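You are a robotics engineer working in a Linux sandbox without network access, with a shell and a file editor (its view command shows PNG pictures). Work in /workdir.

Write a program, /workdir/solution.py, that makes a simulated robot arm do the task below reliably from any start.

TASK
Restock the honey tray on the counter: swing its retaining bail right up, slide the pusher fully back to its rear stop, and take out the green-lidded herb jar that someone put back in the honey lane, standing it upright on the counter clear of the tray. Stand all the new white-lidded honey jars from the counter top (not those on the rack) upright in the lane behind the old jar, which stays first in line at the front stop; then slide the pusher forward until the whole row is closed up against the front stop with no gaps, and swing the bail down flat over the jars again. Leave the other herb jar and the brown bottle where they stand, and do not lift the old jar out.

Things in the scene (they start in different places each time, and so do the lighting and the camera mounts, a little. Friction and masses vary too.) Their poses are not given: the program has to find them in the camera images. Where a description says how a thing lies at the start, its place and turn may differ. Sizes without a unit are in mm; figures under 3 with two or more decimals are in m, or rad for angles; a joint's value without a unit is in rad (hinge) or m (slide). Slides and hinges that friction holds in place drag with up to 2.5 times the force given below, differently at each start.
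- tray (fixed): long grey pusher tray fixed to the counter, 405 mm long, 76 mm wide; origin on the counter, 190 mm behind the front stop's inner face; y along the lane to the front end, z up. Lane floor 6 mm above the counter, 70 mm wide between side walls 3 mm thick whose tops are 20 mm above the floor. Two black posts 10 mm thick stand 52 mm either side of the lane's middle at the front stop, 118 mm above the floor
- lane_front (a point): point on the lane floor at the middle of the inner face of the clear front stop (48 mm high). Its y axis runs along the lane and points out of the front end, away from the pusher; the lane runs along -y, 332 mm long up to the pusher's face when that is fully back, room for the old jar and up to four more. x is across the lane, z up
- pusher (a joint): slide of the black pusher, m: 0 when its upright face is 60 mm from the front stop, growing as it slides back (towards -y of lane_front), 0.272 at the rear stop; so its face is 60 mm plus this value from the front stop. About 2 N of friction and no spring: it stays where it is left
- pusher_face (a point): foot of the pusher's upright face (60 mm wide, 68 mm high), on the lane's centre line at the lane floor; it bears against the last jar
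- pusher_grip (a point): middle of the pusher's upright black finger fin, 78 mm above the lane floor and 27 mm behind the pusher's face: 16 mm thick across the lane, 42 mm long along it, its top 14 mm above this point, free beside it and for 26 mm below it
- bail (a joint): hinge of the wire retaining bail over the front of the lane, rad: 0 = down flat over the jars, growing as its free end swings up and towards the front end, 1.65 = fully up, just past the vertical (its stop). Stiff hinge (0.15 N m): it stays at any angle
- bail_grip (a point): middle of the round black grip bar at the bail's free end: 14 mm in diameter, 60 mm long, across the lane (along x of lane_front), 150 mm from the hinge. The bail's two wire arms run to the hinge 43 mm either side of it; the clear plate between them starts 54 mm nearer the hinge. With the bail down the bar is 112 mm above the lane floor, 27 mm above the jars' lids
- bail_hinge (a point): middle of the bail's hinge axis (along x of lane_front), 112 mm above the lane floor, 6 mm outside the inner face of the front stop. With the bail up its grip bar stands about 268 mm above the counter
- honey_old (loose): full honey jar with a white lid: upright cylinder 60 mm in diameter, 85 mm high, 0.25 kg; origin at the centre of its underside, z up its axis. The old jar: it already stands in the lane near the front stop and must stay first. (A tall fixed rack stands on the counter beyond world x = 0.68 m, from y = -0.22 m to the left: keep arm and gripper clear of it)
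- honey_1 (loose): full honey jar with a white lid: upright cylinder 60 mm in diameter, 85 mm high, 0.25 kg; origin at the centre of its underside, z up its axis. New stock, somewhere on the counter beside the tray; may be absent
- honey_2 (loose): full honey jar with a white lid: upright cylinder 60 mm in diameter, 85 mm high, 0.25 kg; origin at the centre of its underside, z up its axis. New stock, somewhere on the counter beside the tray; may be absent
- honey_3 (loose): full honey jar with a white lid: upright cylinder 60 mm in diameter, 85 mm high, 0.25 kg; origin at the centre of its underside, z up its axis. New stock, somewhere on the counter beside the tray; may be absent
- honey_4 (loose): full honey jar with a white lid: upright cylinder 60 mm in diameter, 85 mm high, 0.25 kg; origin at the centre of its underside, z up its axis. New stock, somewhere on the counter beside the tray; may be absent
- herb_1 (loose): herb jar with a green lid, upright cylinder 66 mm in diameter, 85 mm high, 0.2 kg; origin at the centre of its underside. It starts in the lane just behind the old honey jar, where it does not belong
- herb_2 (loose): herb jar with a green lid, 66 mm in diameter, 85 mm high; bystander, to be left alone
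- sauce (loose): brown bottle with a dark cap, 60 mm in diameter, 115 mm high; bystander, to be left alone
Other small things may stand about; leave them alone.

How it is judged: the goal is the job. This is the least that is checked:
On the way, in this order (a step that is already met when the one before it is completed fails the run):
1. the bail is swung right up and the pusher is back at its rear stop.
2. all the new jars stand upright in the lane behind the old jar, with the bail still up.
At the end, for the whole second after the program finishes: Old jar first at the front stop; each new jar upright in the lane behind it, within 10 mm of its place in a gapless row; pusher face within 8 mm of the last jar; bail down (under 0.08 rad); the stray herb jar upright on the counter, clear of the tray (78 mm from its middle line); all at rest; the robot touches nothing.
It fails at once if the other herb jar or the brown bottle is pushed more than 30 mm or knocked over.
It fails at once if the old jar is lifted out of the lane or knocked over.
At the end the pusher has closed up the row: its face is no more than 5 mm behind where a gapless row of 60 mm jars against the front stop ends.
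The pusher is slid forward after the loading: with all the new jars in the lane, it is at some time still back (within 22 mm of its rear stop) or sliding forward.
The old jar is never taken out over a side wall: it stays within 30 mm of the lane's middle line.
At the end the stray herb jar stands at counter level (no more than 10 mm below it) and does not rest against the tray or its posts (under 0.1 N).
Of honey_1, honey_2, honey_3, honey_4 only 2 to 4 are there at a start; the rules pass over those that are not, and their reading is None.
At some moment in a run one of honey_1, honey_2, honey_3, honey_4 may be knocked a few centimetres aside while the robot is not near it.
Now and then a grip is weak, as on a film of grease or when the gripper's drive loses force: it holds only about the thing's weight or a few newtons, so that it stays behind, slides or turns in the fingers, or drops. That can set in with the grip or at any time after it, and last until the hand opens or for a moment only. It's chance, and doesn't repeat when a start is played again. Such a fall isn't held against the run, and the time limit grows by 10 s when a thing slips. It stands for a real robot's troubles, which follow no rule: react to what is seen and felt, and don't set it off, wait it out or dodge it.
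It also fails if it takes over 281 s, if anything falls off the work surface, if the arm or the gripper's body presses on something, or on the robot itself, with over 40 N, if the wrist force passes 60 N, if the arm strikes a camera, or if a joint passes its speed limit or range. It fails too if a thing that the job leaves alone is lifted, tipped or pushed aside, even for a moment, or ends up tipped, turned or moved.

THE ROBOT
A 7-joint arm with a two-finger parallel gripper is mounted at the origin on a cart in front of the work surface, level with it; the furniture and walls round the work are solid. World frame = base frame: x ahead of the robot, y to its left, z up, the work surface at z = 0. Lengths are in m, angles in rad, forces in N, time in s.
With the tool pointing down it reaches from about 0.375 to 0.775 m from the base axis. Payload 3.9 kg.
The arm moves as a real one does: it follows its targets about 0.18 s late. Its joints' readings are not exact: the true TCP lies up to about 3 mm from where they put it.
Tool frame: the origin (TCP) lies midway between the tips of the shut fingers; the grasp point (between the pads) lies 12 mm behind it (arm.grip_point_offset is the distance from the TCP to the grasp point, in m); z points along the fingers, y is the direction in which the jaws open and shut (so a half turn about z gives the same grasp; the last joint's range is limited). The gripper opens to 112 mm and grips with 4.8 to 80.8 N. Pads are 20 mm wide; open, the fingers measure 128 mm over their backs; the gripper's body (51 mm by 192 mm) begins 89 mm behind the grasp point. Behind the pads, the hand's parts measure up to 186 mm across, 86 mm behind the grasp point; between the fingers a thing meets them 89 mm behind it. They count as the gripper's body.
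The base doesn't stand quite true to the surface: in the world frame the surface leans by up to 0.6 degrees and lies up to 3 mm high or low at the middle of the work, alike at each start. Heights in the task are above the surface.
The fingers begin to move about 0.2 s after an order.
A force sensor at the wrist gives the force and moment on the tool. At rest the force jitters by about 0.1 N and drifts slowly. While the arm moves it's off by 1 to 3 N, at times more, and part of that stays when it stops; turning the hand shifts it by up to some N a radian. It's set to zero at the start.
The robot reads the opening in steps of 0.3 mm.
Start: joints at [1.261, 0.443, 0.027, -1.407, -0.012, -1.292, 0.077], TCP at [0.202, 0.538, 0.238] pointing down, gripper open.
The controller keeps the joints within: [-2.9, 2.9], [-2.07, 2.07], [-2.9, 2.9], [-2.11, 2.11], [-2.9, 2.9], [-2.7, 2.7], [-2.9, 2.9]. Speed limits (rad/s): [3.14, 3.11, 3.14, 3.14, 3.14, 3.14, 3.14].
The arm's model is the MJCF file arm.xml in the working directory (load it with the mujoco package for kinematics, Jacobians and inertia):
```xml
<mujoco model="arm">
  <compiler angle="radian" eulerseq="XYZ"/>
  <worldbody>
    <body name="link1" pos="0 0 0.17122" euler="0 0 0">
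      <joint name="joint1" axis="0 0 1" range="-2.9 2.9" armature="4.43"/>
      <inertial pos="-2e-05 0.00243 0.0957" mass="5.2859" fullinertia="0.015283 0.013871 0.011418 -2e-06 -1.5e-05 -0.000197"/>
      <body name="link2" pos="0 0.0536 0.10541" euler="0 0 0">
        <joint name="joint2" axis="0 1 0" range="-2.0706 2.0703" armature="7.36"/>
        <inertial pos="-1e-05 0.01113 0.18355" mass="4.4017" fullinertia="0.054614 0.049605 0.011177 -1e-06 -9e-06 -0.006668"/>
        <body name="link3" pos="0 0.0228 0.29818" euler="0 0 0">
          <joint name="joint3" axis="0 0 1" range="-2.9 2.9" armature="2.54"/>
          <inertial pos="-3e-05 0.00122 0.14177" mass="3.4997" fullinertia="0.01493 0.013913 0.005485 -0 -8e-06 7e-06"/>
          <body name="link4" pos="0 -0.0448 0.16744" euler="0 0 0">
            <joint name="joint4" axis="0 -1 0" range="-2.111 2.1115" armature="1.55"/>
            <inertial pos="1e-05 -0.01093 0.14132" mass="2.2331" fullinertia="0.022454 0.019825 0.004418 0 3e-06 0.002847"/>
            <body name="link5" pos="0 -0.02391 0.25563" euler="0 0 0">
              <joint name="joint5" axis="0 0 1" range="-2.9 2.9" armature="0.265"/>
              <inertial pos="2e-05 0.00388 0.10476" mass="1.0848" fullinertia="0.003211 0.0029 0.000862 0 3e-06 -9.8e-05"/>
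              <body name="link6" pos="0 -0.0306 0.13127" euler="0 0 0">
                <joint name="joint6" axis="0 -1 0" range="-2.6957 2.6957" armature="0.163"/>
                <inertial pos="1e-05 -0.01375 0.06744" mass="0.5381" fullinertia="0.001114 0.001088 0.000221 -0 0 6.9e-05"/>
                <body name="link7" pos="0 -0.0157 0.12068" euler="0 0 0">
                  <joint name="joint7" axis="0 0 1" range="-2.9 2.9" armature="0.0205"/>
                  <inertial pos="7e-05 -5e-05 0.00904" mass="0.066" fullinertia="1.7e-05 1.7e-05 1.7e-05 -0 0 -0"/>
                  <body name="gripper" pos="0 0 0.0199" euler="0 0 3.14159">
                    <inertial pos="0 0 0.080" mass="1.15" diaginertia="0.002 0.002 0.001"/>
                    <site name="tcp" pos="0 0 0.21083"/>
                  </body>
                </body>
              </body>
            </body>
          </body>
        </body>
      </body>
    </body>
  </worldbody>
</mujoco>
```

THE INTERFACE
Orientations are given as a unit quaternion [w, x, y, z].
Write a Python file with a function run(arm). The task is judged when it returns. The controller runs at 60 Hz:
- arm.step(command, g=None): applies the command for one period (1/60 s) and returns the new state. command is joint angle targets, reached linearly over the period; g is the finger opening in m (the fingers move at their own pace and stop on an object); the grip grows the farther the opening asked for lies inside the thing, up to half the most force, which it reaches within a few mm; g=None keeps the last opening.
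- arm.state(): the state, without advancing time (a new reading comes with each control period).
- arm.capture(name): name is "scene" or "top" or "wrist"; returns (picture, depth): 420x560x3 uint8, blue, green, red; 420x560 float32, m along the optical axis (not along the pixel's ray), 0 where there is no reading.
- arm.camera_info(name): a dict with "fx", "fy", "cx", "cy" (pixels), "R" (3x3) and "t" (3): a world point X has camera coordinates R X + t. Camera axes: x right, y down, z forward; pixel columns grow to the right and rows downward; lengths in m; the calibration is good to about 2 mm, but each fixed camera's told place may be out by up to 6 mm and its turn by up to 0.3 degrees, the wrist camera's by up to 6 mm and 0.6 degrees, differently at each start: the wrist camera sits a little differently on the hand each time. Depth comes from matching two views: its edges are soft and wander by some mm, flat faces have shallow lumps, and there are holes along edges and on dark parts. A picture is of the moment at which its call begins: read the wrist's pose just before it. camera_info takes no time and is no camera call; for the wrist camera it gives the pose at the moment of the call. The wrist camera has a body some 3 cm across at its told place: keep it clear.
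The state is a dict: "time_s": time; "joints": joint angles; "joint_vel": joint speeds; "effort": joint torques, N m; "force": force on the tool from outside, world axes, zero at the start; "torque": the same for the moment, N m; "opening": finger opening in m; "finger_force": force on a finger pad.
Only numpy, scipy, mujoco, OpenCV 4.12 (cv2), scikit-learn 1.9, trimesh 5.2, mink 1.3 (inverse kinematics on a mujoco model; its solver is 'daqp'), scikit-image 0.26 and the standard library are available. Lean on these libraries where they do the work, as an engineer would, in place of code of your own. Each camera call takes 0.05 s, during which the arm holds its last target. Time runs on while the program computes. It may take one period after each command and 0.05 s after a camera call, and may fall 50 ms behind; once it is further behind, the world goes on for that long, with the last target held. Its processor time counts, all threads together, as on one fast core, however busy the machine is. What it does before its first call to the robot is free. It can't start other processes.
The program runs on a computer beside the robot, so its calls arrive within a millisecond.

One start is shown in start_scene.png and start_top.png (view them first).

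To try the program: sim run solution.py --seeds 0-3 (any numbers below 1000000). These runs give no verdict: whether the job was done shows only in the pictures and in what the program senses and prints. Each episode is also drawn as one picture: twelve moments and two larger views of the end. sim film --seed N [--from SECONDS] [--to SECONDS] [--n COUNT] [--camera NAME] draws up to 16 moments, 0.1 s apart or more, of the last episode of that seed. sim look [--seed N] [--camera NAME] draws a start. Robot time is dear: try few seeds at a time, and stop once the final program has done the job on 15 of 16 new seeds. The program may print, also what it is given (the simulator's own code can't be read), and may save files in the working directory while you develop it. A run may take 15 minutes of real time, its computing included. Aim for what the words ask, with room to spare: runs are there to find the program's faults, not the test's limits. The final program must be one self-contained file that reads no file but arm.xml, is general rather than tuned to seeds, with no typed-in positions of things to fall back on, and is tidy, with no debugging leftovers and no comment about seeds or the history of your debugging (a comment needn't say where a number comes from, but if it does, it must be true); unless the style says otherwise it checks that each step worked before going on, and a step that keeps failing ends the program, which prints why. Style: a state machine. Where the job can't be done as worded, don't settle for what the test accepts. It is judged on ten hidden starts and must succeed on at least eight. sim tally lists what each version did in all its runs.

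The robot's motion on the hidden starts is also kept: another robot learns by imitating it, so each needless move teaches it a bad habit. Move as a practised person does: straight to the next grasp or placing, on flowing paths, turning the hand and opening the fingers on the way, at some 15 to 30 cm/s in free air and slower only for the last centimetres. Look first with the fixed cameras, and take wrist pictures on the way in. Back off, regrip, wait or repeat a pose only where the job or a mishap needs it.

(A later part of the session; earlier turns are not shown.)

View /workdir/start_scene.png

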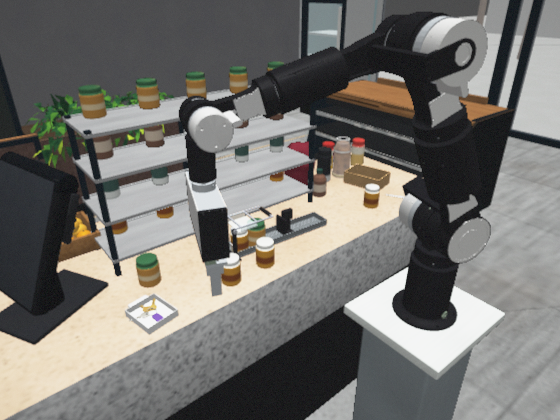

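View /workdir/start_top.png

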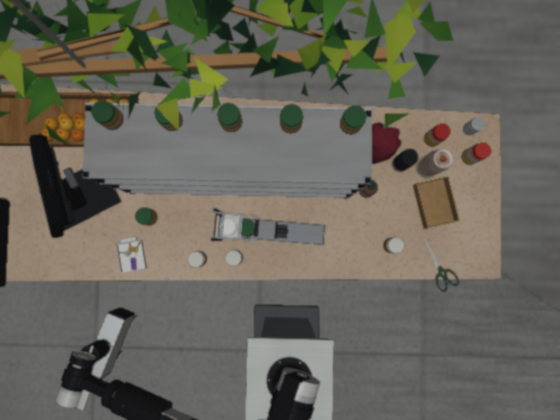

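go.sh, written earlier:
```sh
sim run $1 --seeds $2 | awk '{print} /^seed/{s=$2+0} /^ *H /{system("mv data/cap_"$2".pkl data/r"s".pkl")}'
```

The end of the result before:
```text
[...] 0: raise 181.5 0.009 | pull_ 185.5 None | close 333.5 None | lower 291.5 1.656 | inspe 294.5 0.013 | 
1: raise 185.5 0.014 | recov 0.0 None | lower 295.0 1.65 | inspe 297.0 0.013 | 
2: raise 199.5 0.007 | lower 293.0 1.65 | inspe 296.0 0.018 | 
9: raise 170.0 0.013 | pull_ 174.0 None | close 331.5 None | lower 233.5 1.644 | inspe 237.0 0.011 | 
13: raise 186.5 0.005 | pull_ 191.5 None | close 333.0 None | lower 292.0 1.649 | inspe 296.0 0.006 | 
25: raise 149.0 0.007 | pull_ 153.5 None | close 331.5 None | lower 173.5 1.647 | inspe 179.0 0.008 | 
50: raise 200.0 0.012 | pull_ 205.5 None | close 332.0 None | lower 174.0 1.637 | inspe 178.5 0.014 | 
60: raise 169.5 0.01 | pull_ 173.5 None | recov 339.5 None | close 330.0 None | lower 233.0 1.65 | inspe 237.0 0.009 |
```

```bash
cd /workdir && wc solution.py && sed -n 1,620p solution.py
```

```bash
cd /workdir && sed -n 620,1080p solution.py
```

```bash
cd /workdir && sed -n 1080,1700p solution.py
```

```bash
cd /workdir && ls; cat ed.py go.sh dev.py dev4.py dev2.py lg.py t2.py; sim tally
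```

```text
 1708  9839 85385 solution.py
"""Restock the honey tray: a state machine for a 7-joint arm with a parallel gripper.

The top camera gives the layout; wrist pictures taken on the way in give each grasp to a
millimetre or two; the wrist force and the finger opening tell whether a step worked.

A hand pose is the array (x, y, z, yaw, lean, roll): the TCP, the heading of the hand's camera side,
its lean about the jaw axis and its roll about that heading (both 0 when it points straight down).
A place in the lane is (across, back, up): from the lane's middle line, behind the front stop,
and above the counter.
"""
import itertools
from collections import Counter, deque
from dataclasses import dataclass, field

import cv2
import mink
import mujoco
import numpy as np
from scipy import ndimage
from scipy.interpolate import interp1d
from scipy.optimize import least_squares
from scipy.spatial import cKDTree
from scipy.spatial.transform import Rotation
from scipy.stats import theilslopes

cv2.setNumThreads(1)

DT, LAG = 1 / 60, 11                                       # control period; the arm's lag in periods
UP = np.array([0, 0, 1.0, 0, 0, 0])

# The tray, with heights above the counter.
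FLOOR, WALL_TOP, TRAY_HALF, TRAY_END = 0.006, 0.026, 0.038, 0.395
HINGE_BACK, HINGE_UP, BAIL_LENGTH, BAIL_UP, BAR_RADIUS = -0.006, 0.118, 0.150, 1.65, 0.007
FACE_REAR, FIN_BEHIND_FACE, FIN_UP, FIN_TOP, FIN_THICK = 0.332, 0.027, 0.084, 0.098, 0.016

# The jars and the rack.
JAR_HEIGHT, HONEY, HERB = 0.085, 0.060, 0.066
RACK_X, RACK_Y = 0.673, -0.22                              # the shelves jut a little beyond the posts
RACK = (RACK_X + 0.5, RACK_Y + 0.75, 0, 0.5, 0.75, 0, 0.56)  # as a prism; see Obstacles

# The hand, in the tool frame. The outlines are those of the orange pads, the hand wide open, as
# the wrist camera sees them. BODY_EDGE is the (x, z) of the edge of the body's grey face, and
# BODY_CORNER that of the edge beyond which the body hides everything from the camera.
GRIP_DEPTH, WRIST_LENGTH = 0.012, 0.351
PAD_OUTLINES = np.array([
    [[9.9, -56.0, -2.4], [9.9, -58.4, -2.4], [10.2, -57.7, -55.8],
     [-8.8, -57.7, -55.8], [-8.8, -56.0, -55.8], [-8.5, -56.0, -2.4]],
    [[9.9, 56.0, -4.2], [9.9, 59.4, -4.2], [10.2, 59.1, -55.8],
     [-8.8, 59.1, -55.8], [-8.8, 56.0, -55.8], [-8.5, 56.0, -4.2]]]) / 1000
BODY_EDGE, BODY_CORNER = (0.02635, -0.1181), (0.0212, -0.101)

# How the job is done.
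WORK_LOW, WORK_HIGH = (0.30, -0.62), (0.78, 0.70)          # the part of the counter that is searched
CRUISE, CREEP = 0.28, 0.011                                # m/s: in free air, and feeling for a stop
MARGIN, LEAST_GAP = 0.02, 0.004                            # wanted clearance, and the least accepted
JAR_GRIP_UP = 0.050                                        # grasp point above a jar's base
JAR_SPARE, RELEASE_SPARE = 0.026, 0.016                    # opening beyond a jar's, to take and leave it
NARROW = 0.038                                             # opening for the bar and the fin
SQUEEZE_PER_NEWTON = 0.000026                              # squeeze on the fin for each N of grip
WEAK_GRIP = 28                                             # pad force below which a jar is not safe
MAX_MISHAPS, MAX_VISITS = 5, 24                            # for each state


class Mishap(Exception):
    """A step went wrong; look at the scene again and carry on from what is seen."""


class Failure(Exception):
    """A step that cannot be done; ends the program."""


def heading(angle):
    return np.array([np.cos(angle), np.sin(angle)])


def smoothstep(x):
    x = np.clip(x, 0, 1)
    return x * x * (3 - 2 * x)


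def distance(a, b):
    """Distance in plan."""
    return float(np.hypot(a[0] - b[0], a[1] - b[1]))


def hand_rotation(pose):
    """Rotation matrix of one hand pose or of an array of them."""
    pose = np.asarray(pose)
    angles = np.stack([pose[..., 3], np.pi + pose[..., 5], pose[..., 4]], -1)
    return Rotation.from_euler("ZXY", angles).as_matrix()


def shift(offset):
    """A change of pose that only moves the hand."""
    return np.r_[offset, 0, 0, 0]


def grasp_pose(point, yaw, lean=0.0):
    """The hand pose that has its grasp point at `point`."""
    pose = np.r_[point, yaw, lean, 0]
    return pose + shift(GRIP_DEPTH * hand_rotation(pose)[:, 2])


@dataclass
class Plane:
    """The counter top: z = slope . (x, y) + level."""
    slope: np.ndarray
    level: float

    def z(self, xy):
        return np.asarray(xy)[..., :2] @ self.slope + self.level

    def above(self, xy, height):
        xy = np.asarray(xy)[..., :2]
        return np.concatenate([xy, (self.z(xy) + height)[..., None]], -1)


@dataclass
class Lane:
    """The tray's place: the middle of the front stop and the heading out of the front end."""
    origin: np.ndarray
    angle: float
    counter: Plane

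    @property
    def forward(self):
        return heading(self.angle)

    @property
    def across(self):
        return heading(self.angle - np.pi / 2)

    def point(self, across, back, up):
        across, back, up = np.broadcast_arrays(across, back, up)
        xy = self.origin + across[..., None] * self.across - back[..., None] * self.forward
        return self.counter.above(xy, up)

    def place_of(self, point):
        """(across, back) of world points."""
        offset = np.asarray(point)[..., :2] - self.origin
        return offset @ self.across, -offset @ self.forward

    def holds(self, xy):
        across, back = self.place_of(xy)
        return abs(across) < 0.02 and 0 < back < TRAY_END

    def bar(self, angle):
        return self.point(0.0, HINGE_BACK + BAIL_LENGTH * np.cos(angle),
                          HINGE_UP + BAIL_LENGTH * np.sin(angle))

    def fin(self, face):
        return self.point(0.0, face + FIN_BEHIND_FACE, FIN_UP)


@dataclass(eq=False)
class Jar:
    """A jar. `axis` points from its base to its lid; `height` is its centre's above the counter."""
    xy: np.ndarray
    diameter: float
    height: float = JAR_HEIGHT / 2
    axis: np.ndarray = field(default_factory=lambda: np.array([0, 0, 1.0]))

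    @property
    def upright(self):
        return self.axis[2] > 0.95


# --------------------------------------------------------------------------------------- seeing

class View:
    """One picture as world points, heights above the counter, and colours relative to the counter's."""

    def __init__(self, image, depth, info, rotation, centre, counter=None, counter_colour=None):
        self.depth, self.rotation, self.centre = depth, rotation, centre
        self.focal = np.array([info["fx"], info["fy"]])
        self.principal = np.array([info["cx"], info["cy"]])
        rows, columns = np.indices(depth.shape, dtype=np.float32)
        rays = cv2.merge([(columns - info["cx"]) / info["fx"], (rows - info["cy"]) / info["fy"],
                          np.ones_like(rows)]).astype(np.float32)
        self.points = cv2.transform(rays * depth[..., None], np.c_[rotation, centre])
        self.counter = counter or self.fit_counter()
        self.height = self.points[..., 2] - self.counter.z(self.points).astype(np.float32)
        self.height[depth <= 0] = -1
        flat = np.abs(self.height[::4, ::4]) < 0.008
        self.counter_colour = np.median(image[::4, ::4][flat], 0) if flat.sum() > 500 else counter_colour
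        self.colour = cv2.transform(image.astype(np.float32), np.diag(1 / self.counter_colour))
        blue, green, red = cv2.split(self.colour)
        self.bright = (blue + green + red) / 3
        self.warm = (red - blue) / (3 * self.bright + 0.1)
        self.green = (green - red) / (self.bright + 0.1)

    def fit_counter(self):
        points = self.points[::3, ::3][self.depth[::3, ::3] > 0].astype(float)
        points = points[(points[:, 0] < RACK_X) & (np.abs(points[:, 2]) < 0.03) & (points[:, 0] > 0.3)]
        terms = np.c_[points[:, :2], np.ones(len(points))]
        misfit = points[:, 2] - np.median(points[:, 2])
        for _ in range(5):
            keep = np.abs(misfit) < 3.5 * np.median(np.abs(misfit))
            fit = np.linalg.lstsq(terms[keep], points[keep, 2], rcond=None)[0]
            misfit = points[:, 2] - terms @ fit
        return Plane(fit[:2], fit[2])

    def project(self, points):
        local = (points - self.centre) @ self.rotation
        return local[..., :2] / local[..., 2:] * self.focal + self.principal

    def sample(self, channel, points):
        """A channel's values where world points appear; NaN outside the picture."""
        pixels = self.project(points).astype(np.float32)
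        values = cv2.remap(channel, pixels.reshape(-1, pixels.shape[-2], 2), None, cv2.INTER_LINEAR,
                           borderMode=cv2.BORDER_CONSTANT, borderValue=np.nan)
        return values.reshape(pixels.shape[:-1])

    def edges(self, channel, points, outward, reach, contrast):
        """Search outward through each point for the steepest rise; gives offsets and which are clear."""
        steps = np.linspace(-reach, reach, 41)
        profiles = self.sample(channel, points[:, None] + steps[:, None] * outward[:, None])
        rise = np.nan_to_num(ndimage.gaussian_filter1d(profiles, 1.5, axis=1, order=1))
        peak = rise.argmax(1)
        weight = np.clip(rise, 0, None) * (np.abs(np.arange(len(steps)) - peak[:, None]) <= 4)
        total = weight.sum(1)
        return weight @ steps / (total + 1e-9), (total > contrast) & (peak > 1) & (peak < len(steps) - 2)

    def counter_rise(self, xy):
        """How far the bare counter around a place lies above the assumed plane."""
        points, height = self.points[::3, ::3], self.height[::3, ::3]
        bare = ((np.abs(height) < 0.01) & (self.warm[::3, ::3] > -0.02)
                & (np.linalg.norm(points[..., :2] - xy, axis=-1) < 0.12))
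        return float(np.median(height[bare])) if bare.sum() > 100 else 0.0

    def black(self):
        return (self.bright < 0.62) & (self.green < 0.16) & (self.warm < 0.05)


def calibrate_wrist(image, info, rotation, centre):
    """The wrist camera's true pose on the hand, from where it sees the open pads and the body."""
    focal, principal = info["fx"], np.array([info["cx"], info["cy"]])

    def project(points, rot, cen):
        local = (points - cen) @ rot
        return local[..., :2] / local[..., 2:] * focal + principal

    pads, zoom = [], 3
    for outline in PAD_OUTLINES:
        corners = project(outline, rotation, centre)
        low, high = (corners.min(0) - 25).astype(int), (corners.max(0) + 25).astype(int)
        crop = cv2.resize(image[low[1]:high[1], low[0]:high[0]].astype(np.float32), None, fx=zoom, fy=zoom)
        red = crop[..., 2] - crop[..., 1]
        labels, _ = ndimage.label(red > np.maximum(0.45 * cv2.dilate(red, np.ones((9, 9))), 30))
        if labels.max() == 0:
            raise Failure("the wrist camera does not see the finger pads")
        largest = labels == np.bincount(labels.ravel())[1:].argmax() + 1
        pads.append((np.argwhere(largest)[:, ::-1] + 0.5) / zoom - 0.5 + low)

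    row = int(project(np.array([BODY_EDGE[0], 0, BODY_EDGE[1]]), rotation, centre)[1])
    grey = cv2.blur(image[row - 40:row + 45].mean(2), (9, 1))
    edge = []
    for column in range(60, 500, 10):
        profile = grey[:, column]
        half = (np.median(profile[-8:]) + profile.min()) / 2
        i = np.nonzero(profile[:-1] <= half)[0][-1]
        edge.append((column, row - 40 + i + (half - profile[i]) / (profile[i + 1] - profile[i] + 1e-9)))
    edge_rays = np.c_[(np.array(edge) - principal) / focal, np.ones(len(edge))]

    def corrected(x):
        return Rotation.from_rotvec(x[3:]).as_matrix() @ rotation, centre + x[:3]

    def misfit(x):
        rot, cen = corrected(x)
        errors = []
        for outline, pixels in zip(PAD_OUTLINES, pads):
            corners = project(outline, rot, cen)
            for a, b in ((1, 2), (2, 3), (4, 5), (5, 0)):
                side = corners[b] - corners[a]
                normal = np.array([side[1], -side[0]]) / np.hypot(*side)
                normal *= np.sign(normal @ (corners[a] - corners.mean(0)))
                errors.append(np.partition((pixels - corners[a]) @ normal, -20)[-20:].mean() / 0.4)
        rays = edge_rays @ rot.T
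        hits = cen + rays * (BODY_EDGE[0] - cen[0]) / rays[:, :1]
        slope, level = np.polyfit(hits[:, 1], hits[:, 2], 1)
        return np.r_[errors, (level - BODY_EDGE[1]) / 0.0003, slope / 0.002, x[:3] / 0.003, x[3:] / 0.0035]

    return corrected(least_squares(misfit, np.zeros(6), x_scale=0.001, max_nfev=6).x)


def plan_grid(low, high, cell):
    """Plan positions (x, y) of a regular grid."""
    return np.stack(np.meshgrid(*(np.arange(a, b, cell) for a, b in zip(low, high)), indexing="ij"), -1)


def disc(radius, cell):
    span = np.arange(-int(radius / cell), int(radius / cell) + 1) * cell
    return (np.hypot(span[:, None], span) <= radius).astype(np.float32)


def find_standing(view, low, high, cell, least_fill=0.6):
    """The upright jars whose lids show within a rectangle of the counter."""
    grid = plan_grid(low, high, cell)
    points = view.counter.above(grid, JAR_HEIGHT + FLOOR / 2)
    smooth = cv2.medianBlur(view.height, 5)
    at_lid_level = (np.abs(smooth - JAR_HEIGHT - FLOOR / 2) < 0.018).astype(np.float32)
    level = view.sample(cv2.dilate(at_lid_level, np.ones((5, 5))), points) > 0.5
    height = view.sample(smooth, points)
    green = view.sample(view.green, points) > 0.15
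    white = (view.sample(view.warm, points) < -0.012) & (view.sample(view.bright, points) > 0.7) & ~green
    jars = []
    for diameter, colour in ((HONEY, white), (HERB, green)):
        lid = (level & colour).astype(np.float32)
        kernel = disc(diameter / 2 - 0.002, cell)
        fill = cv2.filter2D(lid, -1, kernel / kernel.sum(), borderType=cv2.BORDER_CONSTANT)
        while fill.max() > least_fill:
            xy = grid[np.unravel_index(fill.argmax(), fill.shape)]
            for _ in range(2):
                near = (np.linalg.norm(grid - xy, axis=-1) < diameter / 2 + 0.003) & (lid > 0)
                xy = grid[near].mean(0)
            jars.append(Jar(xy, diameter, float(np.median(height[near])) - JAR_HEIGHT / 2))
            fill[np.linalg.norm(grid - xy, axis=-1) < 0.05] = 0
    return jars


def refine_lid(view, jar):
    """Centre an upright jar on the rim of its lid in a wrist picture."""
    outward = np.c_[heading(np.linspace(0, 2 * np.pi, 48, endpoint=False)).T, np.zeros(48)]
    channel = -view.green if jar.diameter == HERB else -view.colour[..., 0].copy()
    for reach in (0.007, 0.004):
        rim = view.counter.above(jar.xy, jar.height + JAR_HEIGHT / 2) + (jar.diameter / 2 - 0.002) * outward
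        offsets, clear = view.edges(channel, rim, outward, reach, 0.03)
        if clear.sum() < 20:
            return
        terms = np.c_[outward[clear, :2], np.ones(clear.sum())]
        fit = least_squares(lambda x: terms @ x - offsets[clear], np.zeros(3), lambda x: terms,
                            loss="soft_l1", f_scale=0.0004, x_scale=0.001)
< truncated lines 334-346 >
                                                    np.arange(0.085, 0.135, 0.005)))
    forward, across = heading(angles).T, heading(angles - np.pi / 2).T
    best = (-np.inf, None)
    for lid in green_lids:
        origins = lid.xy + backs[:, None] * forward
        xy = origins[:, None] + marks[:, :1] * across[:, None] - marks[:, 1:2] * forward[:, None]
        points = view.counter.above(xy, marks[:, 2])
        warm = np.clip(view.sample(view.warm, points), -0.06, 0) / 0.06
        flat = np.abs(view.sample(view.height, points[:, :len(inside)])) < 0.035
        score = ((flat * -warm[:, :len(inside)]).mean(1) + warm[:, len(inside):-len(black)].mean(1)
                 - view.sample(view.bright, points[:, -len(black):]).mean(1) + 1)
        score = np.nan_to_num(score, nan=-1)
        i = score.argmax()
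        if score[i] > best[0]:
            best = (score[i], Lane(origins[i], (angles[i] + np.pi) % (2 * np.pi) - np.pi, view.counter))
    if best[0] < 0.5:
        raise Failure("cannot find the tray")
    return best[1]


def fit_lane(view, lane, reaches):
    """Fit the lane to the tray's outline and the lowered bail's bar; None if too little of them shows."""
    lane = Lane(lane.origin, lane.angle, view.counter)
    for reach in reaches:
        eye_across, eye_back = lane.place_of(view.centre)
        marks = []                                         # across, back, up, outward (across, back)
        for side in (-1, 1):
            up = 0.0 if side * eye_across > TRAY_HALF else WALL_TOP
            marks += [(side * TRAY_HALF, b, up, side, 0) for b in np.linspace(0.165, 0.38, 30)]
        up = 0.0 if eye_back > TRAY_END else WALL_TOP
        marks += [(x, TRAY_END, up, 0, 1) for x in np.linspace(-0.03, 0.03, 6)]
        on_bar = np.arange(len(marks) + 20) >= len(marks)
        bar_back = HINGE_BACK + BAIL_LENGTH
        half_width = BAR_RADIUS * np.hypot(1, (eye_back - bar_back) / (view.centre[2] - HINGE_UP))
        marks += [(x, bar_back + side * half_width, HINGE_UP, 0, side)
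                  for side in (-1, 1) for x in np.linspace(-0.024, 0.024, 10)]
        across, back, up, out_across, out_back = np.array(marks).T
        points = lane.point(across, back, up)
        outward = np.c_[out_across[:, None] * lane.across - out_back[:, None] * lane.forward, 0 * up]
        offsets, clear = np.where(on_bar, view.edges(np.sqrt(view.bright), points, outward, reach, 0.03),
                                  view.edges(view.warm, points, outward, reach, 0.012))
        clear = clear > 0
        if (clear & (out_across != 0)).sum() < 25 or (clear & (out_back != 0)).sum() < 6:
            return None
        terms = np.c_[out_across, out_back, out_across * (back - 0.27) - out_back * across][clear]
        fit = least_squares(lambda x: terms @ x - offsets[clear], np.zeros(3), lambda x: terms,
                            loss="soft_l1", f_scale=0.0004, x_scale=0.001)
        shift_across, shift_back, turn = fit.x
        lane = Lane(lane.origin + (shift_across - 0.27 * turn) * lane.across - shift_back * lane.forward,
                    lane.angle + turn, view.counter)
    return lane


def see_pusher(view, lane):
    """How far behind the front stop the pusher's face is, from the top of its fin; None if unseen.

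    Black without a depth reading may be the fin, and counts for less than black at the fin's height.
    """
    evidence = view.black() * ((np.abs(view.height - FIN_TOP + 0.006) < 0.015) + 0.6 * (view.depth <= 0))
    back = np.arange(0.08, TRAY_END + 0.02, 0.001)
    strip = lane.point(np.array([[-0.003], [0], [0.003]]), back, FIN_TOP - 0.002)
    along = view.sample(evidence.astype(np.float32), strip).mean(0)
    score = np.convolve(np.nan_to_num(along), np.ones(43) / 43, "same")
    best = np.nonzero(score > score.max() - 0.015)[0]
    whole = not np.isnan(along[max(best[0] - 22, 0):best[-1] + 22]).any()
    return back[best].mean() - FIN_BEHIND_FACE if whole and score.max() > 0.45 else None


def see_bail(view, lane):
    """The bail's angle, from its black bar; None if unseen."""
    points = view.points[view.black() & (view.height > 0.1)]
    points = points[np.abs(lane.place_of(points)[0]) < 0.025]
    rays = points - view.centre
    points = points + 0.7 * BAR_RADIUS * rays / np.linalg.norm(rays, axis=1, keepdims=True)
    back, up = lane.place_of(points)[1] - HINGE_BACK, points[:, 2] - view.counter.z(points) - HINGE_UP
    on_arc = (np.abs(np.hypot(back, up) - BAIL_LENGTH) < 0.009) & (up > -0.012)
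    return float(np.median(np.arctan2(up, back)[on_arc])) if on_arc.sum() > 30 else None


def see_clutter(view, lane, jars):
    """Everything else that stands on the counter, as thin columns (x, y, top)."""
    kernel = np.ones((3, 3), np.uint8)
    highest = cv2.dilate(view.height, kernel)
    smeared = (highest > 0.14) & (highest - cv2.erode(view.height, kernel) > 0.05)
    chosen = ~smeared & (cv2.medianBlur(view.height, 3) > 0.02) & (view.height < 0.45)
    xy, up = view.points[chosen][:, :2], view.height[chosen]
    across, back = lane.place_of(xy)
    keep = (np.all((xy > (0.345, WORK_LOW[1])) & (xy < WORK_HIGH), axis=1)
            & ~((xy[:, 0] > RACK_X - 0.025) & (xy[:, 1] > RACK_Y - 0.015))
            & ~((np.abs(across) < 0.08) & (back > -0.04) & (back < TRAY_END + 0.02)))
    for jar in jars:
        keep &= np.linalg.norm(xy - jar.xy, axis=1) > jar.diameter / 2 + 0.02
    cells, index, counts = np.unique(np.round(xy[keep] / 0.012), axis=0, return_inverse=True,
                                     return_counts=True)
    tops = np.zeros(len(cells))
    np.maximum.at(tops, index.ravel(), up[keep])
    columns = np.c_[cells * 0.012, tops][counts >= 3]
    company = cKDTree(columns[:, :2]).query_ball_point(columns[:, :2], 0.02, return_length=True)
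    return columns[company > 1]


def see_room(view):
    """Plan positions on the counter, and the radius of bare counter around each."""
    cell = 0.005
    grid = plan_grid(WORK_LOW, WORK_HIGH, cell)
    points = view.counter.above(grid, 0.0)
    bare = ((np.abs(view.sample(cv2.medianBlur(view.height, 5), points)) < 0.014)
            & (view.sample(view.warm, points) > -0.04) & (view.sample(view.bright, points) > 0.65))
    room = ndimage.distance_transform_edt(ndimage.median_filter(np.pad(bare, 1), 3))[1:-1, 1:-1] * cell
    return grid[::3, ::3].reshape(-1, 2), room[::3, ::3].ravel()


def see_counter_edge(view):
    """The counter's near edge as the coefficients of x = a y + b."""
    grid = plan_grid((0.31, -0.4), (0.5, 0.4), 0.005)
    solid = view.sample(cv2.medianBlur(view.height, 3), view.counter.above(grid, 0.0)) > -0.03
    edge = grid[np.argmax(solid, 0), np.arange(grid.shape[1])]
    return np.array(theilslopes(edge[:, 0], edge[:, 1])[:2])


def see_in_hand(view, tcp, rotation, held):
    """The held jar's lid as (centre, axis) in the tool frame; None if no lid shows between the fingers."""
    lid_colour = view.green > 0.15 if held.jar.diameter == HERB else (view.warm < 0.01) & (view.bright > 0.8)
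    points = (view.points[lid_colour & (view.depth > 0.09) & (view.depth < 0.26)] - tcp) @ rotation
    points = points[(np.abs(points[:, 1]) < 0.012) & (np.abs(points[:, 0]) < 0.06)
                    & (points[:, 2] > -0.08) & (points[:, 2] < 0.01)][::2, [0, 2]]
    if len(points) < 150:
        return None
    # The lid's top is the line through the most points; its white side lies square to that.
    tilts = np.arctan2(held.axis[0], -held.axis[2]) + np.linspace(-0.8, 0.8, 65)
    levels = points @ np.array([np.sin(tilts), -np.cos(tilts)])
    bins = np.arange(-0.08, 0.11, 0.0005)
    votes = ndimage.uniform_filter1d([np.histogram(level, bins)[0] * 1.0 for level in levels.T], 3)
    tilt, level = np.unravel_index(votes.argmax(), votes.shape)
    top = points[np.abs(levels[:, tilt] - bins[level] - 0.00025) < 0.001]
    spreads, directions = np.linalg.eigh(np.cov(top.T))
    if np.sqrt(spreads[1]) < 0.004:
        return None
    middle, normal = top.mean(0), directions[:, 0] * -np.sign(directions[1, 0])
    return np.array([middle[0], 0, middle[1]]), np.array([normal[0], 0, normal[1]])


def find_fallen(view, standing, clutter):
    """Jars that lie or lean, found by their amber sides."""
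    raised = (view.height > 0.03) & (view.height < 0.115) & (view.bright > 0.2)
    points = view.points[raised].astype(float)
    warm, green, bright = view.warm[raised], view.green[raised], view.bright[raised]
    keep = (np.all((points[:, :2] > WORK_LOW) & (points[:, :2] < WORK_HIGH), axis=1)
            & ~((points[:, 0] > RACK_X - 0.005) & (points[:, 1] > RACK_Y)))
    for jar in standing:
        keep &= np.linalg.norm(points[:, :2] - jar.xy, axis=1) > jar.diameter / 2 + 0.009
    if len(clutter):
        keep[keep] = cKDTree(clutter[:, :2]).query(points[keep, :2], distance_upper_bound=0.02)[0] > 0.016
    points, amber, is_green = points[keep], warm[keep] > 0.07, green[keep] > 0.15
    is_white = (warm[keep] < 0.005) & (bright[keep] > 0.7) & ~is_green
    pixel_area = np.prod(np.abs(view.centre[2] - 0.06) / view.focal)
    jars = []
    while amber.sum() * pixel_area > 0.001:
        tree = cKDTree(points[amber, :2])
        seeds = tree.data[::max(1, tree.n // 100)]
        counts = tree.query_ball_point(seeds, 0.035, return_length=True)
        if counts.max() * pixel_area < 0.001:
            break
        middle = tree.data[tree.query_ball_point(seeds[counts.argmax()], 0.045)].mean(0)
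        near = np.linalg.norm(points[:, :2] - middle, axis=1) < 0.065
        herb = (near & is_green).sum() * pixel_area > 0.0002
        lid = near & (is_green if herb else is_white)
        if lid.sum() * pixel_area > 0.0001:
            jars.append(fit_fallen(view, points[near & (amber | lid)], points[lid].mean(0),
                                   points[near & amber].mean(0), HERB if herb else HONEY))
        amber &= ~near
    return jars


def fit_fallen(view, points, lid, side, diameter):
    """Fit a cylinder to a fallen jar's points, given the middles of its lid's and its side's points."""
    points = points[::max(1, len(points) // 400)]

    def axis_of(x):
        return np.r_[np.cos(x[3]) * heading(x[2]), np.sin(x[3])]

    def centre_of(x):
        return np.r_[points[:, :2].mean(0) + x[0] * heading(x[2] + np.pi / 2), x[1]]

    def misfit(x):
        return np.r_[np.linalg.norm(np.cross(points - centre_of(x), axis_of(x)), axis=1) - diameter / 2,
                     0.02 * x[3]]

    start = [0, np.percentile(points[:, 2], 90) - diameter / 2, np.arctan2(*(lid - side)[1::-1]), 0]
    x = least_squares(misfit, start, loss="soft_l1", f_scale=0.002, x_scale=(1, 1, 30, 30), max_nfev=15).x
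    axis, centre = axis_of(x), centre_of(x)
    centre = centre + axis * np.mean(np.percentile((points - centre) @ axis, (2, 98)))
    return Jar(centre[:2], diameter, centre[2] - view.counter.z(centre), axis)


# ------------------------------------------------------------------------------------- planning

@dataclass
class Held:
    """A jar in the hand: its centre and its base-to-lid axis in the tool frame."""
    jar: Jar
    centre: np.ndarray
    axis: np.ndarray
    grasp: np.ndarray                                      # the hand pose in which it was taken
    insecure: bool = False

    def lean_for(self, elevation):
        """The hand's lean at which the jar's axis has this elevation, in the plane of the lean."""
        return elevation - np.arctan2(-self.axis[2], self.axis[0])

    def hand_poses(self, centre, yaw, lean):
        """Hand poses that put the jar's centre at `centre`."""
        yaw, lean = np.broadcast_arrays(yaw, lean)
        poses = np.c_[np.broadcast_to(centre, (len(yaw), 3)), yaw, lean, 0 * yaw]
        poses[:, :3] -= hand_rotation(poses) @ self.centre
        return poses


def hand_spheres(opening, held=None):
    """Spheres (x, y, z, radius) in the tool frame that cover the hand, its camera and what it holds."""
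    spheres = [(0.069, 0.006, -0.191, 0.022), (0, 0, -0.25, 0.034), (0, 0, -0.31, 0.034)]
    for side in (-1, 1):
        pad = side * opening / 2
        spheres += [(x, pad + side * 0.004, z, 0.005) for x in (-0.006, 0.006) for z in (-0.004, -0.03)]
        spheres += [(0, pad + side * 0.006, -0.06, 0.013), (0, pad + side * 0.022, -0.102, 0.018)]
        spheres += [(0, side * y, z, 0.026) for y in (0.014, 0.042, 0.07) for z in (-0.126, -0.185)]
        spheres += [(x, side * 0.096, z, 0.0) for x in (-0.0255, 0.0255) for z in (-0.101, -0.211)]
    if held:
        radius = held.jar.diameter / 2
        rim = heading(np.arange(10) * np.pi / 5).T @ [np.cross(held.axis, (0, 1, 0)), (0, 1, 0)] * radius
        for end in (-1, 1):
            spheres += [(*(held.centre + end * (JAR_HEIGHT / 2 - radius) * held.axis), radius)]
            spheres += [(*(held.centre + end * JAR_HEIGHT / 2 * held.axis + point), 0.0) for point in rim]
    return np.array(spheres)


class Obstacles:
    """Upright prisms on the counter: rows of (x, y, heading, half length, half width, rounding, top z)."""

    def __init__(self, prisms, counter):
        self.prisms, self.counter = np.array(prisms), counter

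    def gaps(self, centres, radii):
        """Clearance of each sphere in each of several groups of spheres, up to twice the margin."""
        x, y, angle, length, width, rounding, top = self.prisms.T

        def gap(points, i):
            dx, dy = points[..., 0] - x[i], points[..., 1] - y[i]
            cos, sin = np.cos(angle[i]), np.sin(angle[i])
            along = np.maximum(np.abs(dx * cos + dy * sin) - length[i], 0)
            aside = np.maximum(np.abs(dy * cos - dx * sin) - width[i], 0)
            side, over = np.hypot(along, aside) - rounding[i], points[..., 2] - top[i]
            return np.where((side > 0) & (over > 0), np.hypot(side, over), np.maximum(side, over))

        middles = centres.mean(1)
        spread = (np.linalg.norm((centres - middles[:, None])[..., :2], axis=-1) + radii).max(1)
        middles[:, 2] = (centres[..., 2] - radii).min(1)
        near = ((gap(middles[:, None], np.arange(len(x))) < spread[:, None] + 2 * MARGIN)
                & (middles[:, 2:] < top + 2 * MARGIN))
        group, prism = np.nonzero(near)
        result = np.minimum(centres[..., 2] - self.counter.z(centres) - radii, 2 * MARGIN)
        if len(group):
            groups, firsts = np.unique(group, return_index=True)
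            least = np.minimum.reduceat(gap(centres[group], prism[:, None]) - radii, firsts)
            result[groups] = np.minimum(result[groups], least)
        return result

    def hand_gaps(self, poses, spheres):
        centres = poses[:, None, :3] + spheres[:, :3] @ hand_rotation(poses).transpose(0, 2, 1)
        return self.gaps(centres, spheres[:, 3])


def crowding(gap):
    """The cost, in radians of needless turning, of having only this much clearance."""
    return np.where(gap < LEAST_GAP, np.inf, 6 * np.maximum(1 - gap / MARGIN, 0) ** 2)
```

```text
    return np.where(gap < LEAST_GAP, np.inf, 6 * np.maximum(1 - gap / MARGIN, 0) ** 2)


def within_reach(poses):
    """Whether the wrist is at a workable distance from the shoulder and the last joint in its range."""
    wrist = poses[:, :3] - WRIST_LENGTH * hand_rotation(poses)[:, :, 2] - (0, 0, 0.277)
    span = np.linalg.norm(wrist, axis=1)
    return (span > 0.431) & (span < 0.83) & (np.abs(np.arctan2(wrist[:, 1], wrist[:, 0]) - poses[:, 3]) < 2.6)


def line(start, end):
    return np.linspace(start, end, 2 + int(np.abs(end - start)[:3].max() / 0.001))


def arcs(start, end, arrival, shapes, count):
    """Curves that leave `start` upward and reach `end` against the direction `arrival`.

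    A shape is (rise at the start, fall at the end, sideways bulge); both corners are rounded
    off over the whole rise and fall. The hand turns on the way across.
    """
    rise, fall, bulge = (np.asarray(shapes)[:, [i]] for i in range(3))
    chord = (end[:3] + fall * arrival) - (start[:3] + rise * UP[:3])
    length = np.linalg.norm(chord, axis=1, keepdims=True) + 1e-6
    progress = np.linspace(0, 1, count) * (rise + length + fall)

    def beyond(corner, leg):
        blend = np.minimum(leg, length / 2) + 1e-6
        past = progress - corner
        return np.where(past > blend, past, np.maximum(past + blend, 0) ** 2 / (4 * blend))

    first, second = beyond(rise, rise), beyond(rise + length, fall)
    across = ((first - second) / length)[..., None]
    aside = np.array([start[1] - end[1], end[0] - start[0], 0]) / (distance(start, end) + 1e-9)
    points = (start[:3] + (progress - first)[..., None] * UP[:3] + across * chord[:, None]
              - second[..., None] * arrival + 4 * across * (1 - across) * bulge[..., None] * aside)
    turning = smoothstep((across[..., 0] + progress / progress[:, -1:]) / 2)[..., None]
    return np.concatenate([points, start[3:] + turning * (end - start)[3:]], -1)


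def timed(path, top_speed=CRUISE, creep=0.0, end_speed=0.03, acceleration=0.8):
    """One pose for each control period along a path: quick in the open, slow at the end.

    The last `creep` metres are covered at the speed used for feeling a contact.
    """
    pieces = np.linalg.norm(np.diff(path * (1, 1, 1, 0.2, 0.3, 0.3), axis=0), axis=1)
    if pieces.sum() < 1e-4:
        return path[-1:]
    path, arc = path[np.r_[True, pieces > 1e-9]], np.r_[0, np.cumsum(pieces[pieces > 1e-9])]
    s = np.linspace(0, arc[-1], 5 + int(arc[-1] / 0.001))
    ds = s[1]
    points = ndimage.gaussian_filter1d(interp1d(arc, path[:, :3], axis=0)(s), 3, axis=0, mode="nearest")
    bend = np.linalg.norm(np.gradient(np.gradient(points, ds, axis=0), ds, axis=0), axis=1)
    to_go = np.maximum(arc[-1] - creep - s, 0)
    speed = np.minimum(np.sqrt(1.2 / (bend + 1e-6)), top_speed)
    speed = np.minimum(speed, (CREEP if creep else end_speed) + 4 * to_go)
    speed[[0, -1]] = 0
    gain = 2 * acceleration * s
    squared = np.minimum(np.minimum.accumulate(speed ** 2 - gain) + gain,
                         np.minimum.accumulate((speed ** 2 + gain)[::-1])[::-1] - gain)
    speed = np.sqrt(np.maximum(squared, 0))
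    times = np.r_[0, np.cumsum(2 * ds / (speed[1:] + speed[:-1]))]
    progress = np.interp(np.arange(-2 * DT, times[-1] + 5 * DT, DT), times, s)
    progress = ndimage.uniform_filter1d(progress, 7, mode="nearest")
    return interp1d(arc, path, axis=0)(np.clip(progress, 0, arc[-1]))


# --------------------------------------------------------------------------------------- moving

class Robot:
    """The arm, commanded in hand poses."""

    def __init__(self):
        model = mujoco.MjModel.from_xml_path("arm.xml")
        self.kinematics = mink.Configuration(model)
        self.hand_task = mink.FrameTask("tcp", "site", position_cost=1.0, orientation_cost=0.3)
        self.elbow_task = mink.PostureTask(model, cost=[0, 0, 0.02, 0, 0, 0, 0])
        self.limits = [mink.ConfigurationLimit(model, min_distance_from_limits=0.01)]

    def connect(self, arm):
        self.arm, self.state = arm, arm.state()
        self.joints = self.state["joints"].copy()
        tcp, rotation = self.tool()
        self.pose = np.r_[tcp, np.arctan2(rotation[1, 0], rotation[0, 0]), 0, 0]
        self.opening = self.state["opening"]
        self.forces = deque([self.state["force"]], maxlen=30)
        self.pad_forces = deque([0.0], maxlen=5)
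        self.ahead = np.zeros((0, 6))

    def tool(self):
        """The TCP and the tool's rotation, as the joints read now."""
        self.kinematics.update(self.state["joints"])
        data = self.kinematics.data
        return data.site_xpos[0].copy(), data.site_xmat[0].reshape(3, 3).copy()

    def solve(self, pose, joints, rounds):
        """Joints for a hand pose, and the error left. Near the rack's right-hand corner the elbow
        swings out, which turns the wrist motor away from the rack."""
        rotation = hand_rotation(pose)
        wrist = pose[:3] - WRIST_LENGTH * rotation[:, 2]
        swivel = 0.8 * smoothstep((wrist[0] - 0.54) / 0.13) * smoothstep(-wrist[1] / 0.22)
        self.elbow_task.set_target(np.array([0, 0, swivel, 0, 0, 0, 0]))
        self.hand_task.set_target(mink.SE3.from_rotation_and_translation(mink.SO3.from_matrix(rotation),
                                                                         pose[:3]))
        self.kinematics.update(joints)
        for _ in range(rounds):
            change = mink.solve_ik(self.kinematics, [self.hand_task, self.elbow_task], 1.0, "daqp",
                                   damping=1e-5, limits=self.limits)
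            self.kinematics.integrate_inplace(np.clip(change, -0.5, 0.5), 1.0)
        return self.kinematics.q.copy(), np.linalg.norm(self.hand_task.compute_error(self.kinematics))

    def arm_gap(self, poses, obstacles):
        """The least clearance of the wrist and forearm over a run of poses; -1 if one is out of reach."""
        bearing = np.arctan2(poses[0, 1], poses[0, 0])
        joints = np.array([bearing, 0.6, 0, -1.5, 0, -1.0, np.clip(bearing - poses[0, 3], -2.8, 2.8)])
        data, centres = self.kinematics.data, []
        for i, pose in enumerate(poses):
            joints, error = self.solve(pose, joints, 4 if i else 9)
            if error > 0.002 or abs(joints[5]) < 0.25:
                return -1.0
            axle = data.xmat[6].reshape(3, 3)[:, 1]
            centres.append([data.xpos[6] + d * axle for d in (0, 0.04, 0.075)]
                           + [data.xpos[5], (data.xpos[4] + data.xpos[5]) / 2])
        return obstacles.gaps(np.array(centres), np.array([0.037, 0.037, 0.039, 0.048, 0.05])).min()

    def step(self, pose):
        """Go to a pose in one period, or in more if a joint would turn too fast."""
        joints, _ = self.solve(pose, self.joints, 2)
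        periods = 1 + int(np.abs(joints - self.joints).max() / (2.4 * DT))
        for target in np.linspace(self.joints, joints, periods + 1)[1:]:
            self.state = self.arm.step(target, self.opening)
            self.forces.append(self.state["force"])
            self.pad_forces.append(self.state["finger_force"])
        self.joints, self.pose = joints, np.array(pose)

    def wait(self, seconds, until=lambda: False):
        deadline = self.state["time_s"] + seconds
        while self.state["time_s"] < deadline and not until():
            self.step(self.pose)

    def jolt(self):
        """The wrist force less what it was a quarter to half a second ago."""
        forces = np.array(self.forces)
        return forces[-2:].mean(0) - forces[:15].mean(0)

    def bumped(self):
        forces = np.linalg.norm(self.forces, axis=1)
        return forces[-2:].mean() - forces[:15].mean() > 12

    def forget_forces(self):
        self.forces = deque([self.state["force"]], maxlen=30)

    def holding(self):
        """Whether something is between the fingers: it presses on the pads or keeps them apart."""
        return max(self.pad_forces) > 0.1 or self.state["opening"] > self.opening + 0.001

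    def follow(self, poses, watch=lambda: False):
        """Run through timed poses, calling `watch` after each; True if `watch` ended the move."""
        self.ahead = np.array(poses)
        while len(self.ahead):
            pose, self.ahead = self.ahead[0], self.ahead[1:]
            self.step(pose)
            if watch():
                return True
        return False

    def steer(self, change):
        """Blend a change of the goal into the rest of the move."""
        if len(self.ahead) < 15:
            last = self.ahead[-1] if len(self.ahead) else self.pose
            self.ahead = np.vstack([self.ahead, np.tile(last, (15 - len(self.ahead), 1))])
        count = len(self.ahead)
        self.ahead += smoothstep(np.arange(1, count + 1) / min(count, 24))[:, None] * change

    def brake(self):
        """Come to rest along the rest of the move."""
        path = np.vstack([self.pose, self.ahead, self.pose if not len(self.ahead) else self.ahead[-1]])
        progress = np.minimum(np.cumsum(np.linspace(1, 0, 10)), len(path) - 1)
        self.follow(interp1d(np.arange(len(path)), path, axis=0)(progress))

    def give_way(self, direction=None):
        """Take the target back to where the hand is, or only along one direction, so that it stops pressing."""
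        lead = self.pose[:3] - self.tool()[0]
        self.step(self.pose - shift(lead if direction is None else (lead @ direction) * direction))


# -------------------------------------------------------------------------------------- the job

class Restock:
    """The state machine. Each state does one step, checks it, and returns the next state."""

    def __init__(self, arm):
        self.robot = Robot()
        self.robot.connect(arm)
        self.arm = arm
        self.top_shift = np.zeros(3)                       # puts the top camera in step with the arm
        self.top_counter = self.counter_colour = None
        self.lane_is_exact = False
        self.bail, self.face = 0.0, None                   # bail angle; pusher face behind the front stop
        self.row_closed = False
        self.mishaps = Counter()
        self.held = self.fingers_done = None
        self.lift = 0.0                                    # straight rise that frees the fingers

    def run(self):
        state, visits, mishaps = self.survey, Counter(), self.mishaps
        while state:
            visits[state.__name__] += 1
            if state != self.decide and visits[state.__name__] > MAX_VISITS:
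                raise Failure(f"{state.__name__} makes no headway")
            try:
                state = state()
            except Mishap as mishap:
                print(f"{self.robot.state['time_s']:.1f} s, {state.__name__}: {mishap}")
                mishaps[state.__name__] += 1
                if mishaps[state.__name__] > MAX_MISHAPS:
                    raise Failure(f"{state.__name__} keeps failing: {mishap}") from None
                state = self.recover

    # ---- pictures

    def top_view(self):
        info = self.arm.camera_info("top")
        rotation = np.array(info["R"]).T
        return View(*self.arm.capture("top"), info, rotation, self.top_shift - rotation @ info["t"],
                    self.top_counter)

    def wrist_view(self):
        self.robot.state = self.arm.state()
        tcp, rotation = self.robot.tool()
        camera_rotation, camera_centre = self.wrist_camera
        info = self.arm.camera_info("wrist")
        _, down, ahead = (np.array([BODY_CORNER[0], 0, BODY_CORNER[1]]) - camera_centre) @ camera_rotation
        rows = int(info["cy"] + info["fy"] * down / ahead) - 3
        image, depth = self.arm.capture("wrist")
        view = View(image[:rows], depth[:rows], info, rotation @ camera_rotation, tcp + rotation @ camera_centre,
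                    self.lane.counter if self.lane_is_exact else None, self.counter_colour)
        self.counter_colour = view.counter_colour
        return view

    def in_wrist_view(self, point, radius, nearer_than):
        """Whether the wrist camera now sees this far around a point, and from near enough."""
        tcp, rotation = self.robot.tool()
        camera = self.wrist_camera[1]
        x, y, z = (point - tcp) @ rotation - camera
        hidden_slope = (BODY_CORNER[0] - camera[0]) / (BODY_CORNER[1] - camera[2])
        return (np.linalg.norm(point - tcp) < nearer_than and x - radius > hidden_slope * z
                and x + radius < 0.3 * z and abs(y) < 0.03 + max(0.0, x + 0.069) / 2)

    def track_jars(self):
        """Take a top picture and note any jar that has been moved."""
        seen = find_standing(self.top_view(), WORK_LOW, WORK_HIGH, 0.004, least_fill=0.85)
        for sighting in seen:
            kin = [jar for jar in self.jars if jar.diameter == sighting.diameter and jar.upright]
            if not kin or min(distance(jar.xy, sighting.xy) for jar in kin) < 0.01:
                continue
            lost = [jar for jar in kin if min(distance(jar.xy, other.xy) for other in seen) >= 0.01]
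            jar = min(lost, key=lambda jar: distance(jar.xy, sighting.xy), default=None)
            if jar and distance(jar.xy, sighting.xy) < 0.09:
                jar.xy = sighting.xy

    # ---- what is where

    def row(self):
        """The upright honey jars in the lane, front first."""
        return sorted((jar for jar in self.jars
                       if jar.diameter == HONEY and jar.upright and self.lane.holds(jar.xy)), key=self.back_of)

    def back_of(self, jar):
        return self.lane.place_of(jar.xy)[1]

    def pusher_is_home(self):
        return len(self.row()) == self.new_count + 1 and -0.012 < self.face - HONEY * len(self.row()) < 0.003

    def near_edge(self, jar):
        return jar.xy[0] - np.polyval(self.counter_edge, jar.xy[1]) < 0.075

    def free_room(self):
        """The radius of free counter around each of `self.spots`."""
        gaps = [np.linalg.norm(self.spots - jar.xy, axis=1) - 0.035 for jar in self.jars]
        return np.min([self.room] + gaps, 0)

    def last_place(self, index):
        """The farthest back that the row's jar of this index may stand and leave room for the rest."""
        return FACE_REAR - 0.016 - HONEY / 2 - (HONEY + 0.003) * (self.new_count - index)

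    def obstacles(self, without=None, with_bail=True):
        lane = self.lane

        def block(first, last, half_width, top):
            x, y, z = lane.point(0.0, (first + last) / 2, top)
            return x, y, lane.angle, abs(last - first) / 2, half_width, 0, z

        prisms = [RACK, block(-0.01, TRAY_END, TRAY_HALF, WALL_TOP), block(-0.012, 0, 0.06, HINGE_UP + 0.007)]
        if without != "pusher":
            prisms += [block(self.face, self.face + 0.008, 0.03, FLOOR + 0.068),
                       block(self.face + 0.006, self.face + 0.048, FIN_THICK / 2, FIN_TOP)]
        if with_bail:
            for reach in np.linspace(0.2, 1, 5) * BAIL_LENGTH:
                back = HINGE_BACK + reach * np.cos(self.bail)
                prisms.append(block(back - BAR_RADIUS - 0.02 * max(np.cos(self.bail), 0), back + BAR_RADIUS,
                                    0.046, HINGE_UP + reach * np.sin(self.bail) + BAR_RADIUS))
        for jar in self.jars:
            if jar is not without:
                radius, level = jar.diameter / 2, np.hypot(*jar.axis[:2])
                top = lane.counter.z(jar.xy) + jar.height + JAR_HEIGHT / 2 * abs(jar.axis[2]) + radius * level
                shape = (0, 0, radius) if jar.upright else (JAR_HEIGHT / 2, radius, 0)
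                prisms.append((*jar.xy, np.arctan2(jar.axis[1], jar.axis[0]), *shape, top))
        prisms += [(x, y, 0, 0, 0, 0.008, top + 0.005) for x, y, top in self.clutter]
        return Obstacles(prisms, lane.counter)

    # ---- choosing poses and paths

    def best_pose(self, poses, costs, spheres, obstacles):
        """The cheapest pose that the arm can take with room around it; None if there is none."""
        usable = within_reach(poses)
        if not usable.any():
            return None
        poses = poses[usable]
        costs = costs[usable] + crowding(obstacles.hand_gaps(poses, spheres).min(1))
        best, least = None, np.inf
        for i in np.argsort(costs)[:40]:
            if costs[i] >= least:
                break
            cost = costs[i] + crowding(self.robot.arm_gap(poses[i:i + 1], obstacles))
            if cost < least:
                best, least = poses[i], cost
        return best

    def route(self, door, goal, opening):
        """The shortest clear path that rises free, arcs over to `door` and goes straight on to `goal`."""
        robot, obstacles = self.robot, self.obstacles()
        start = robot.pose + self.lift * UP
        spheres = hand_spheres(max(opening, robot.opening), self.held)
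        arrival = (door - goal)[:3] / np.linalg.norm((door - goal)[:3])
        span = distance(start, door)
        if span < 0.008 and np.abs(door - start)[3:].max() < 0.05:
            return np.vstack([line(robot.pose, door), line(door, goal)])
        rises = np.array([min(0.03, 0.2 * span), 0.06, 0.09, 0.13, 0.18, 0.23, 0.28, 0.34])
        bulges = (0, 0.04, -0.04, 0.08, -0.08, 0.13, -0.13, 0.19, -0.19) if span > 0.06 else (0,)
        shapes = np.array(list(itertools.product(rises if self.lift else np.r_[0, rises], rises, bulges)))
        curves = arcs(start, door, arrival, shapes, 41)
        costs = np.linalg.norm(np.diff(curves[..., :3], axis=1), axis=-1).sum(1)
        steps = np.diff(curves[..., :3], axis=1)
        steps /= np.linalg.norm(steps, axis=-1, keepdims=True) + 1e-9
        costs += 0.03 * (np.diff(steps, axis=1) ** 2).sum((1, 2))     # tight corners force a near stop
        if self.held:                                      # a carried jar is best kept over the counter
            costs += 3 * np.maximum(np.polyval(self.counter_edge, curves[..., 1]) + 0.01 - curves[..., 0], 0).max(1)
        reachable = within_reach(curves[:, 4:-4:4].reshape(-1, 6)).reshape(len(curves), -1).all(1)
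        order = [i for i in np.argsort(costs) if reachable[i]]
        end_gaps = obstacles.hand_gaps(np.array([start, door]), spheres)

        def shortfall(poses):
            """By how much each pose misses the margin, which narrows to the room there is at either end."""
            wanted = MARGIN
            for end, gaps in zip((start, door), end_gaps):
                away = np.linalg.norm(poses[:, :2] - end[:2], axis=1, keepdims=True)
                wanted = np.minimum(wanted, gaps - 0.002 + 0.1 * away)
            return (wanted - obstacles.hand_gaps(poses, spheres)).max(1)

        def search(allowed):
            tight_spots = [20]
            for i in order:
                if shortfall(curves[i, tight_spots[-3:]]).max() > allowed:
                    continue
                missed = shortfall(curves[i])
                if missed.max() > allowed:
                    tight_spots.append(missed.argmax())
                elif robot.arm_gap(curves[i, ::4], obstacles) > 0:
                    return i
            return None

        best = next((i for i in map(search, (0, 0.004, 0.01)) if i is not None), None)
        if best is None:
            raise Mishap("no clear path")
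        return np.vstack([line(robot.pose, start), arcs(start, door, arrival, shapes[[best]], 200)[0],
                          line(door, goal)])

    def travel(self, door, goal, opening, watch=lambda: False, creep=0.0):
        """Move through free air, setting the fingers on the way; True if `watch` ended the move."""
        robot = self.robot
        free_at = robot.pose[2] + self.lift
        poses = timed(self.route(door, goal, opening), creep=creep)
        self.lift = 0.0
        self.await_fingers()

        def guard():
            if not self.held and robot.pose[2] >= free_at - 0.001:
                robot.opening = opening
            if watch():
                return True
            if robot.bumped():
                robot.give_way()
                raise Mishap("bumped into something")
            return False

        return robot.follow(poses, guard)

    def approach(self, goal, depth, opening, ready, look):
        """Travel to a grasp, coming in along the fingers, and correct it from one wrist picture.

        `look(view)` returns the change of the goal, or None if the move must be planned afresh.
        """
        robot, looked = self.robot, []
        door = goal - shift(depth * hand_rotation(goal)[:, 2])

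        def watch():
            if looked:
                return False
            if not ready():
                if np.linalg.norm((robot.pose - goal)[:3]) > 0.62 * depth:
                    return False
                rest = robot.ahead
                robot.brake()
                robot.wait(0.2)
                robot.ahead = timed(line(robot.pose, rest[-1]))
            looked.append(look(self.wrist_view()))
            if looked[0] is None:
                robot.brake()
                return True
            robot.steer(looked[0])
            return False

        return not self.travel(door, goal, opening, watch)

    # ---- the fingers

    def grip(self, thickness, squeeze):
        """Start closing on something of known thickness; `await_fingers` checks that it is there."""
        robot = self.robot

        def closed():
            robot.wait(1.0, lambda: robot.state["opening"] < thickness + 0.006)
            robot.wait(0.25, lambda: robot.state["finger_force"] > 4)
            if not robot.holding() or robot.state["opening"] > thickness + 0.004:
                raise Mishap("the fingers did not close on it")

        robot.opening, self.lift, self.fingers_done = thickness - squeeze, 0.03, closed
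        robot.step(robot.pose)

    def grip_by_feel(self, thickness, force):
        """Close on something of roughly known thickness until the pads press with about this force."""
        robot = self.robot
        self.grip(thickness, -0.0015)

        def closed():
            jaw, rest = hand_rotation(robot.pose)[:, 1], np.array(robot.forces)[-4:].mean(0)

            def one_sided():
                return (robot.state["force"] - rest) @ jaw

            def lesser_pad():
                return robot.state["finger_force"] - abs(one_sided()) / 2

            robot.wait(1.0, lambda: robot.state["opening"] < thickness + 0.004)
            while lesser_pad() < 2 and robot.opening > thickness - 0.004:
                robot.opening -= 0.003 * DT
                robot.step(robot.pose + shift(jaw * one_sided() * 0.0002 * DT))
            robot.wait(0.25)
            if not robot.holding():
                raise Mishap("the fingers did not close on it")
            robot.opening += (lesser_pad() - force) * SQUEEZE_PER_NEWTON
```

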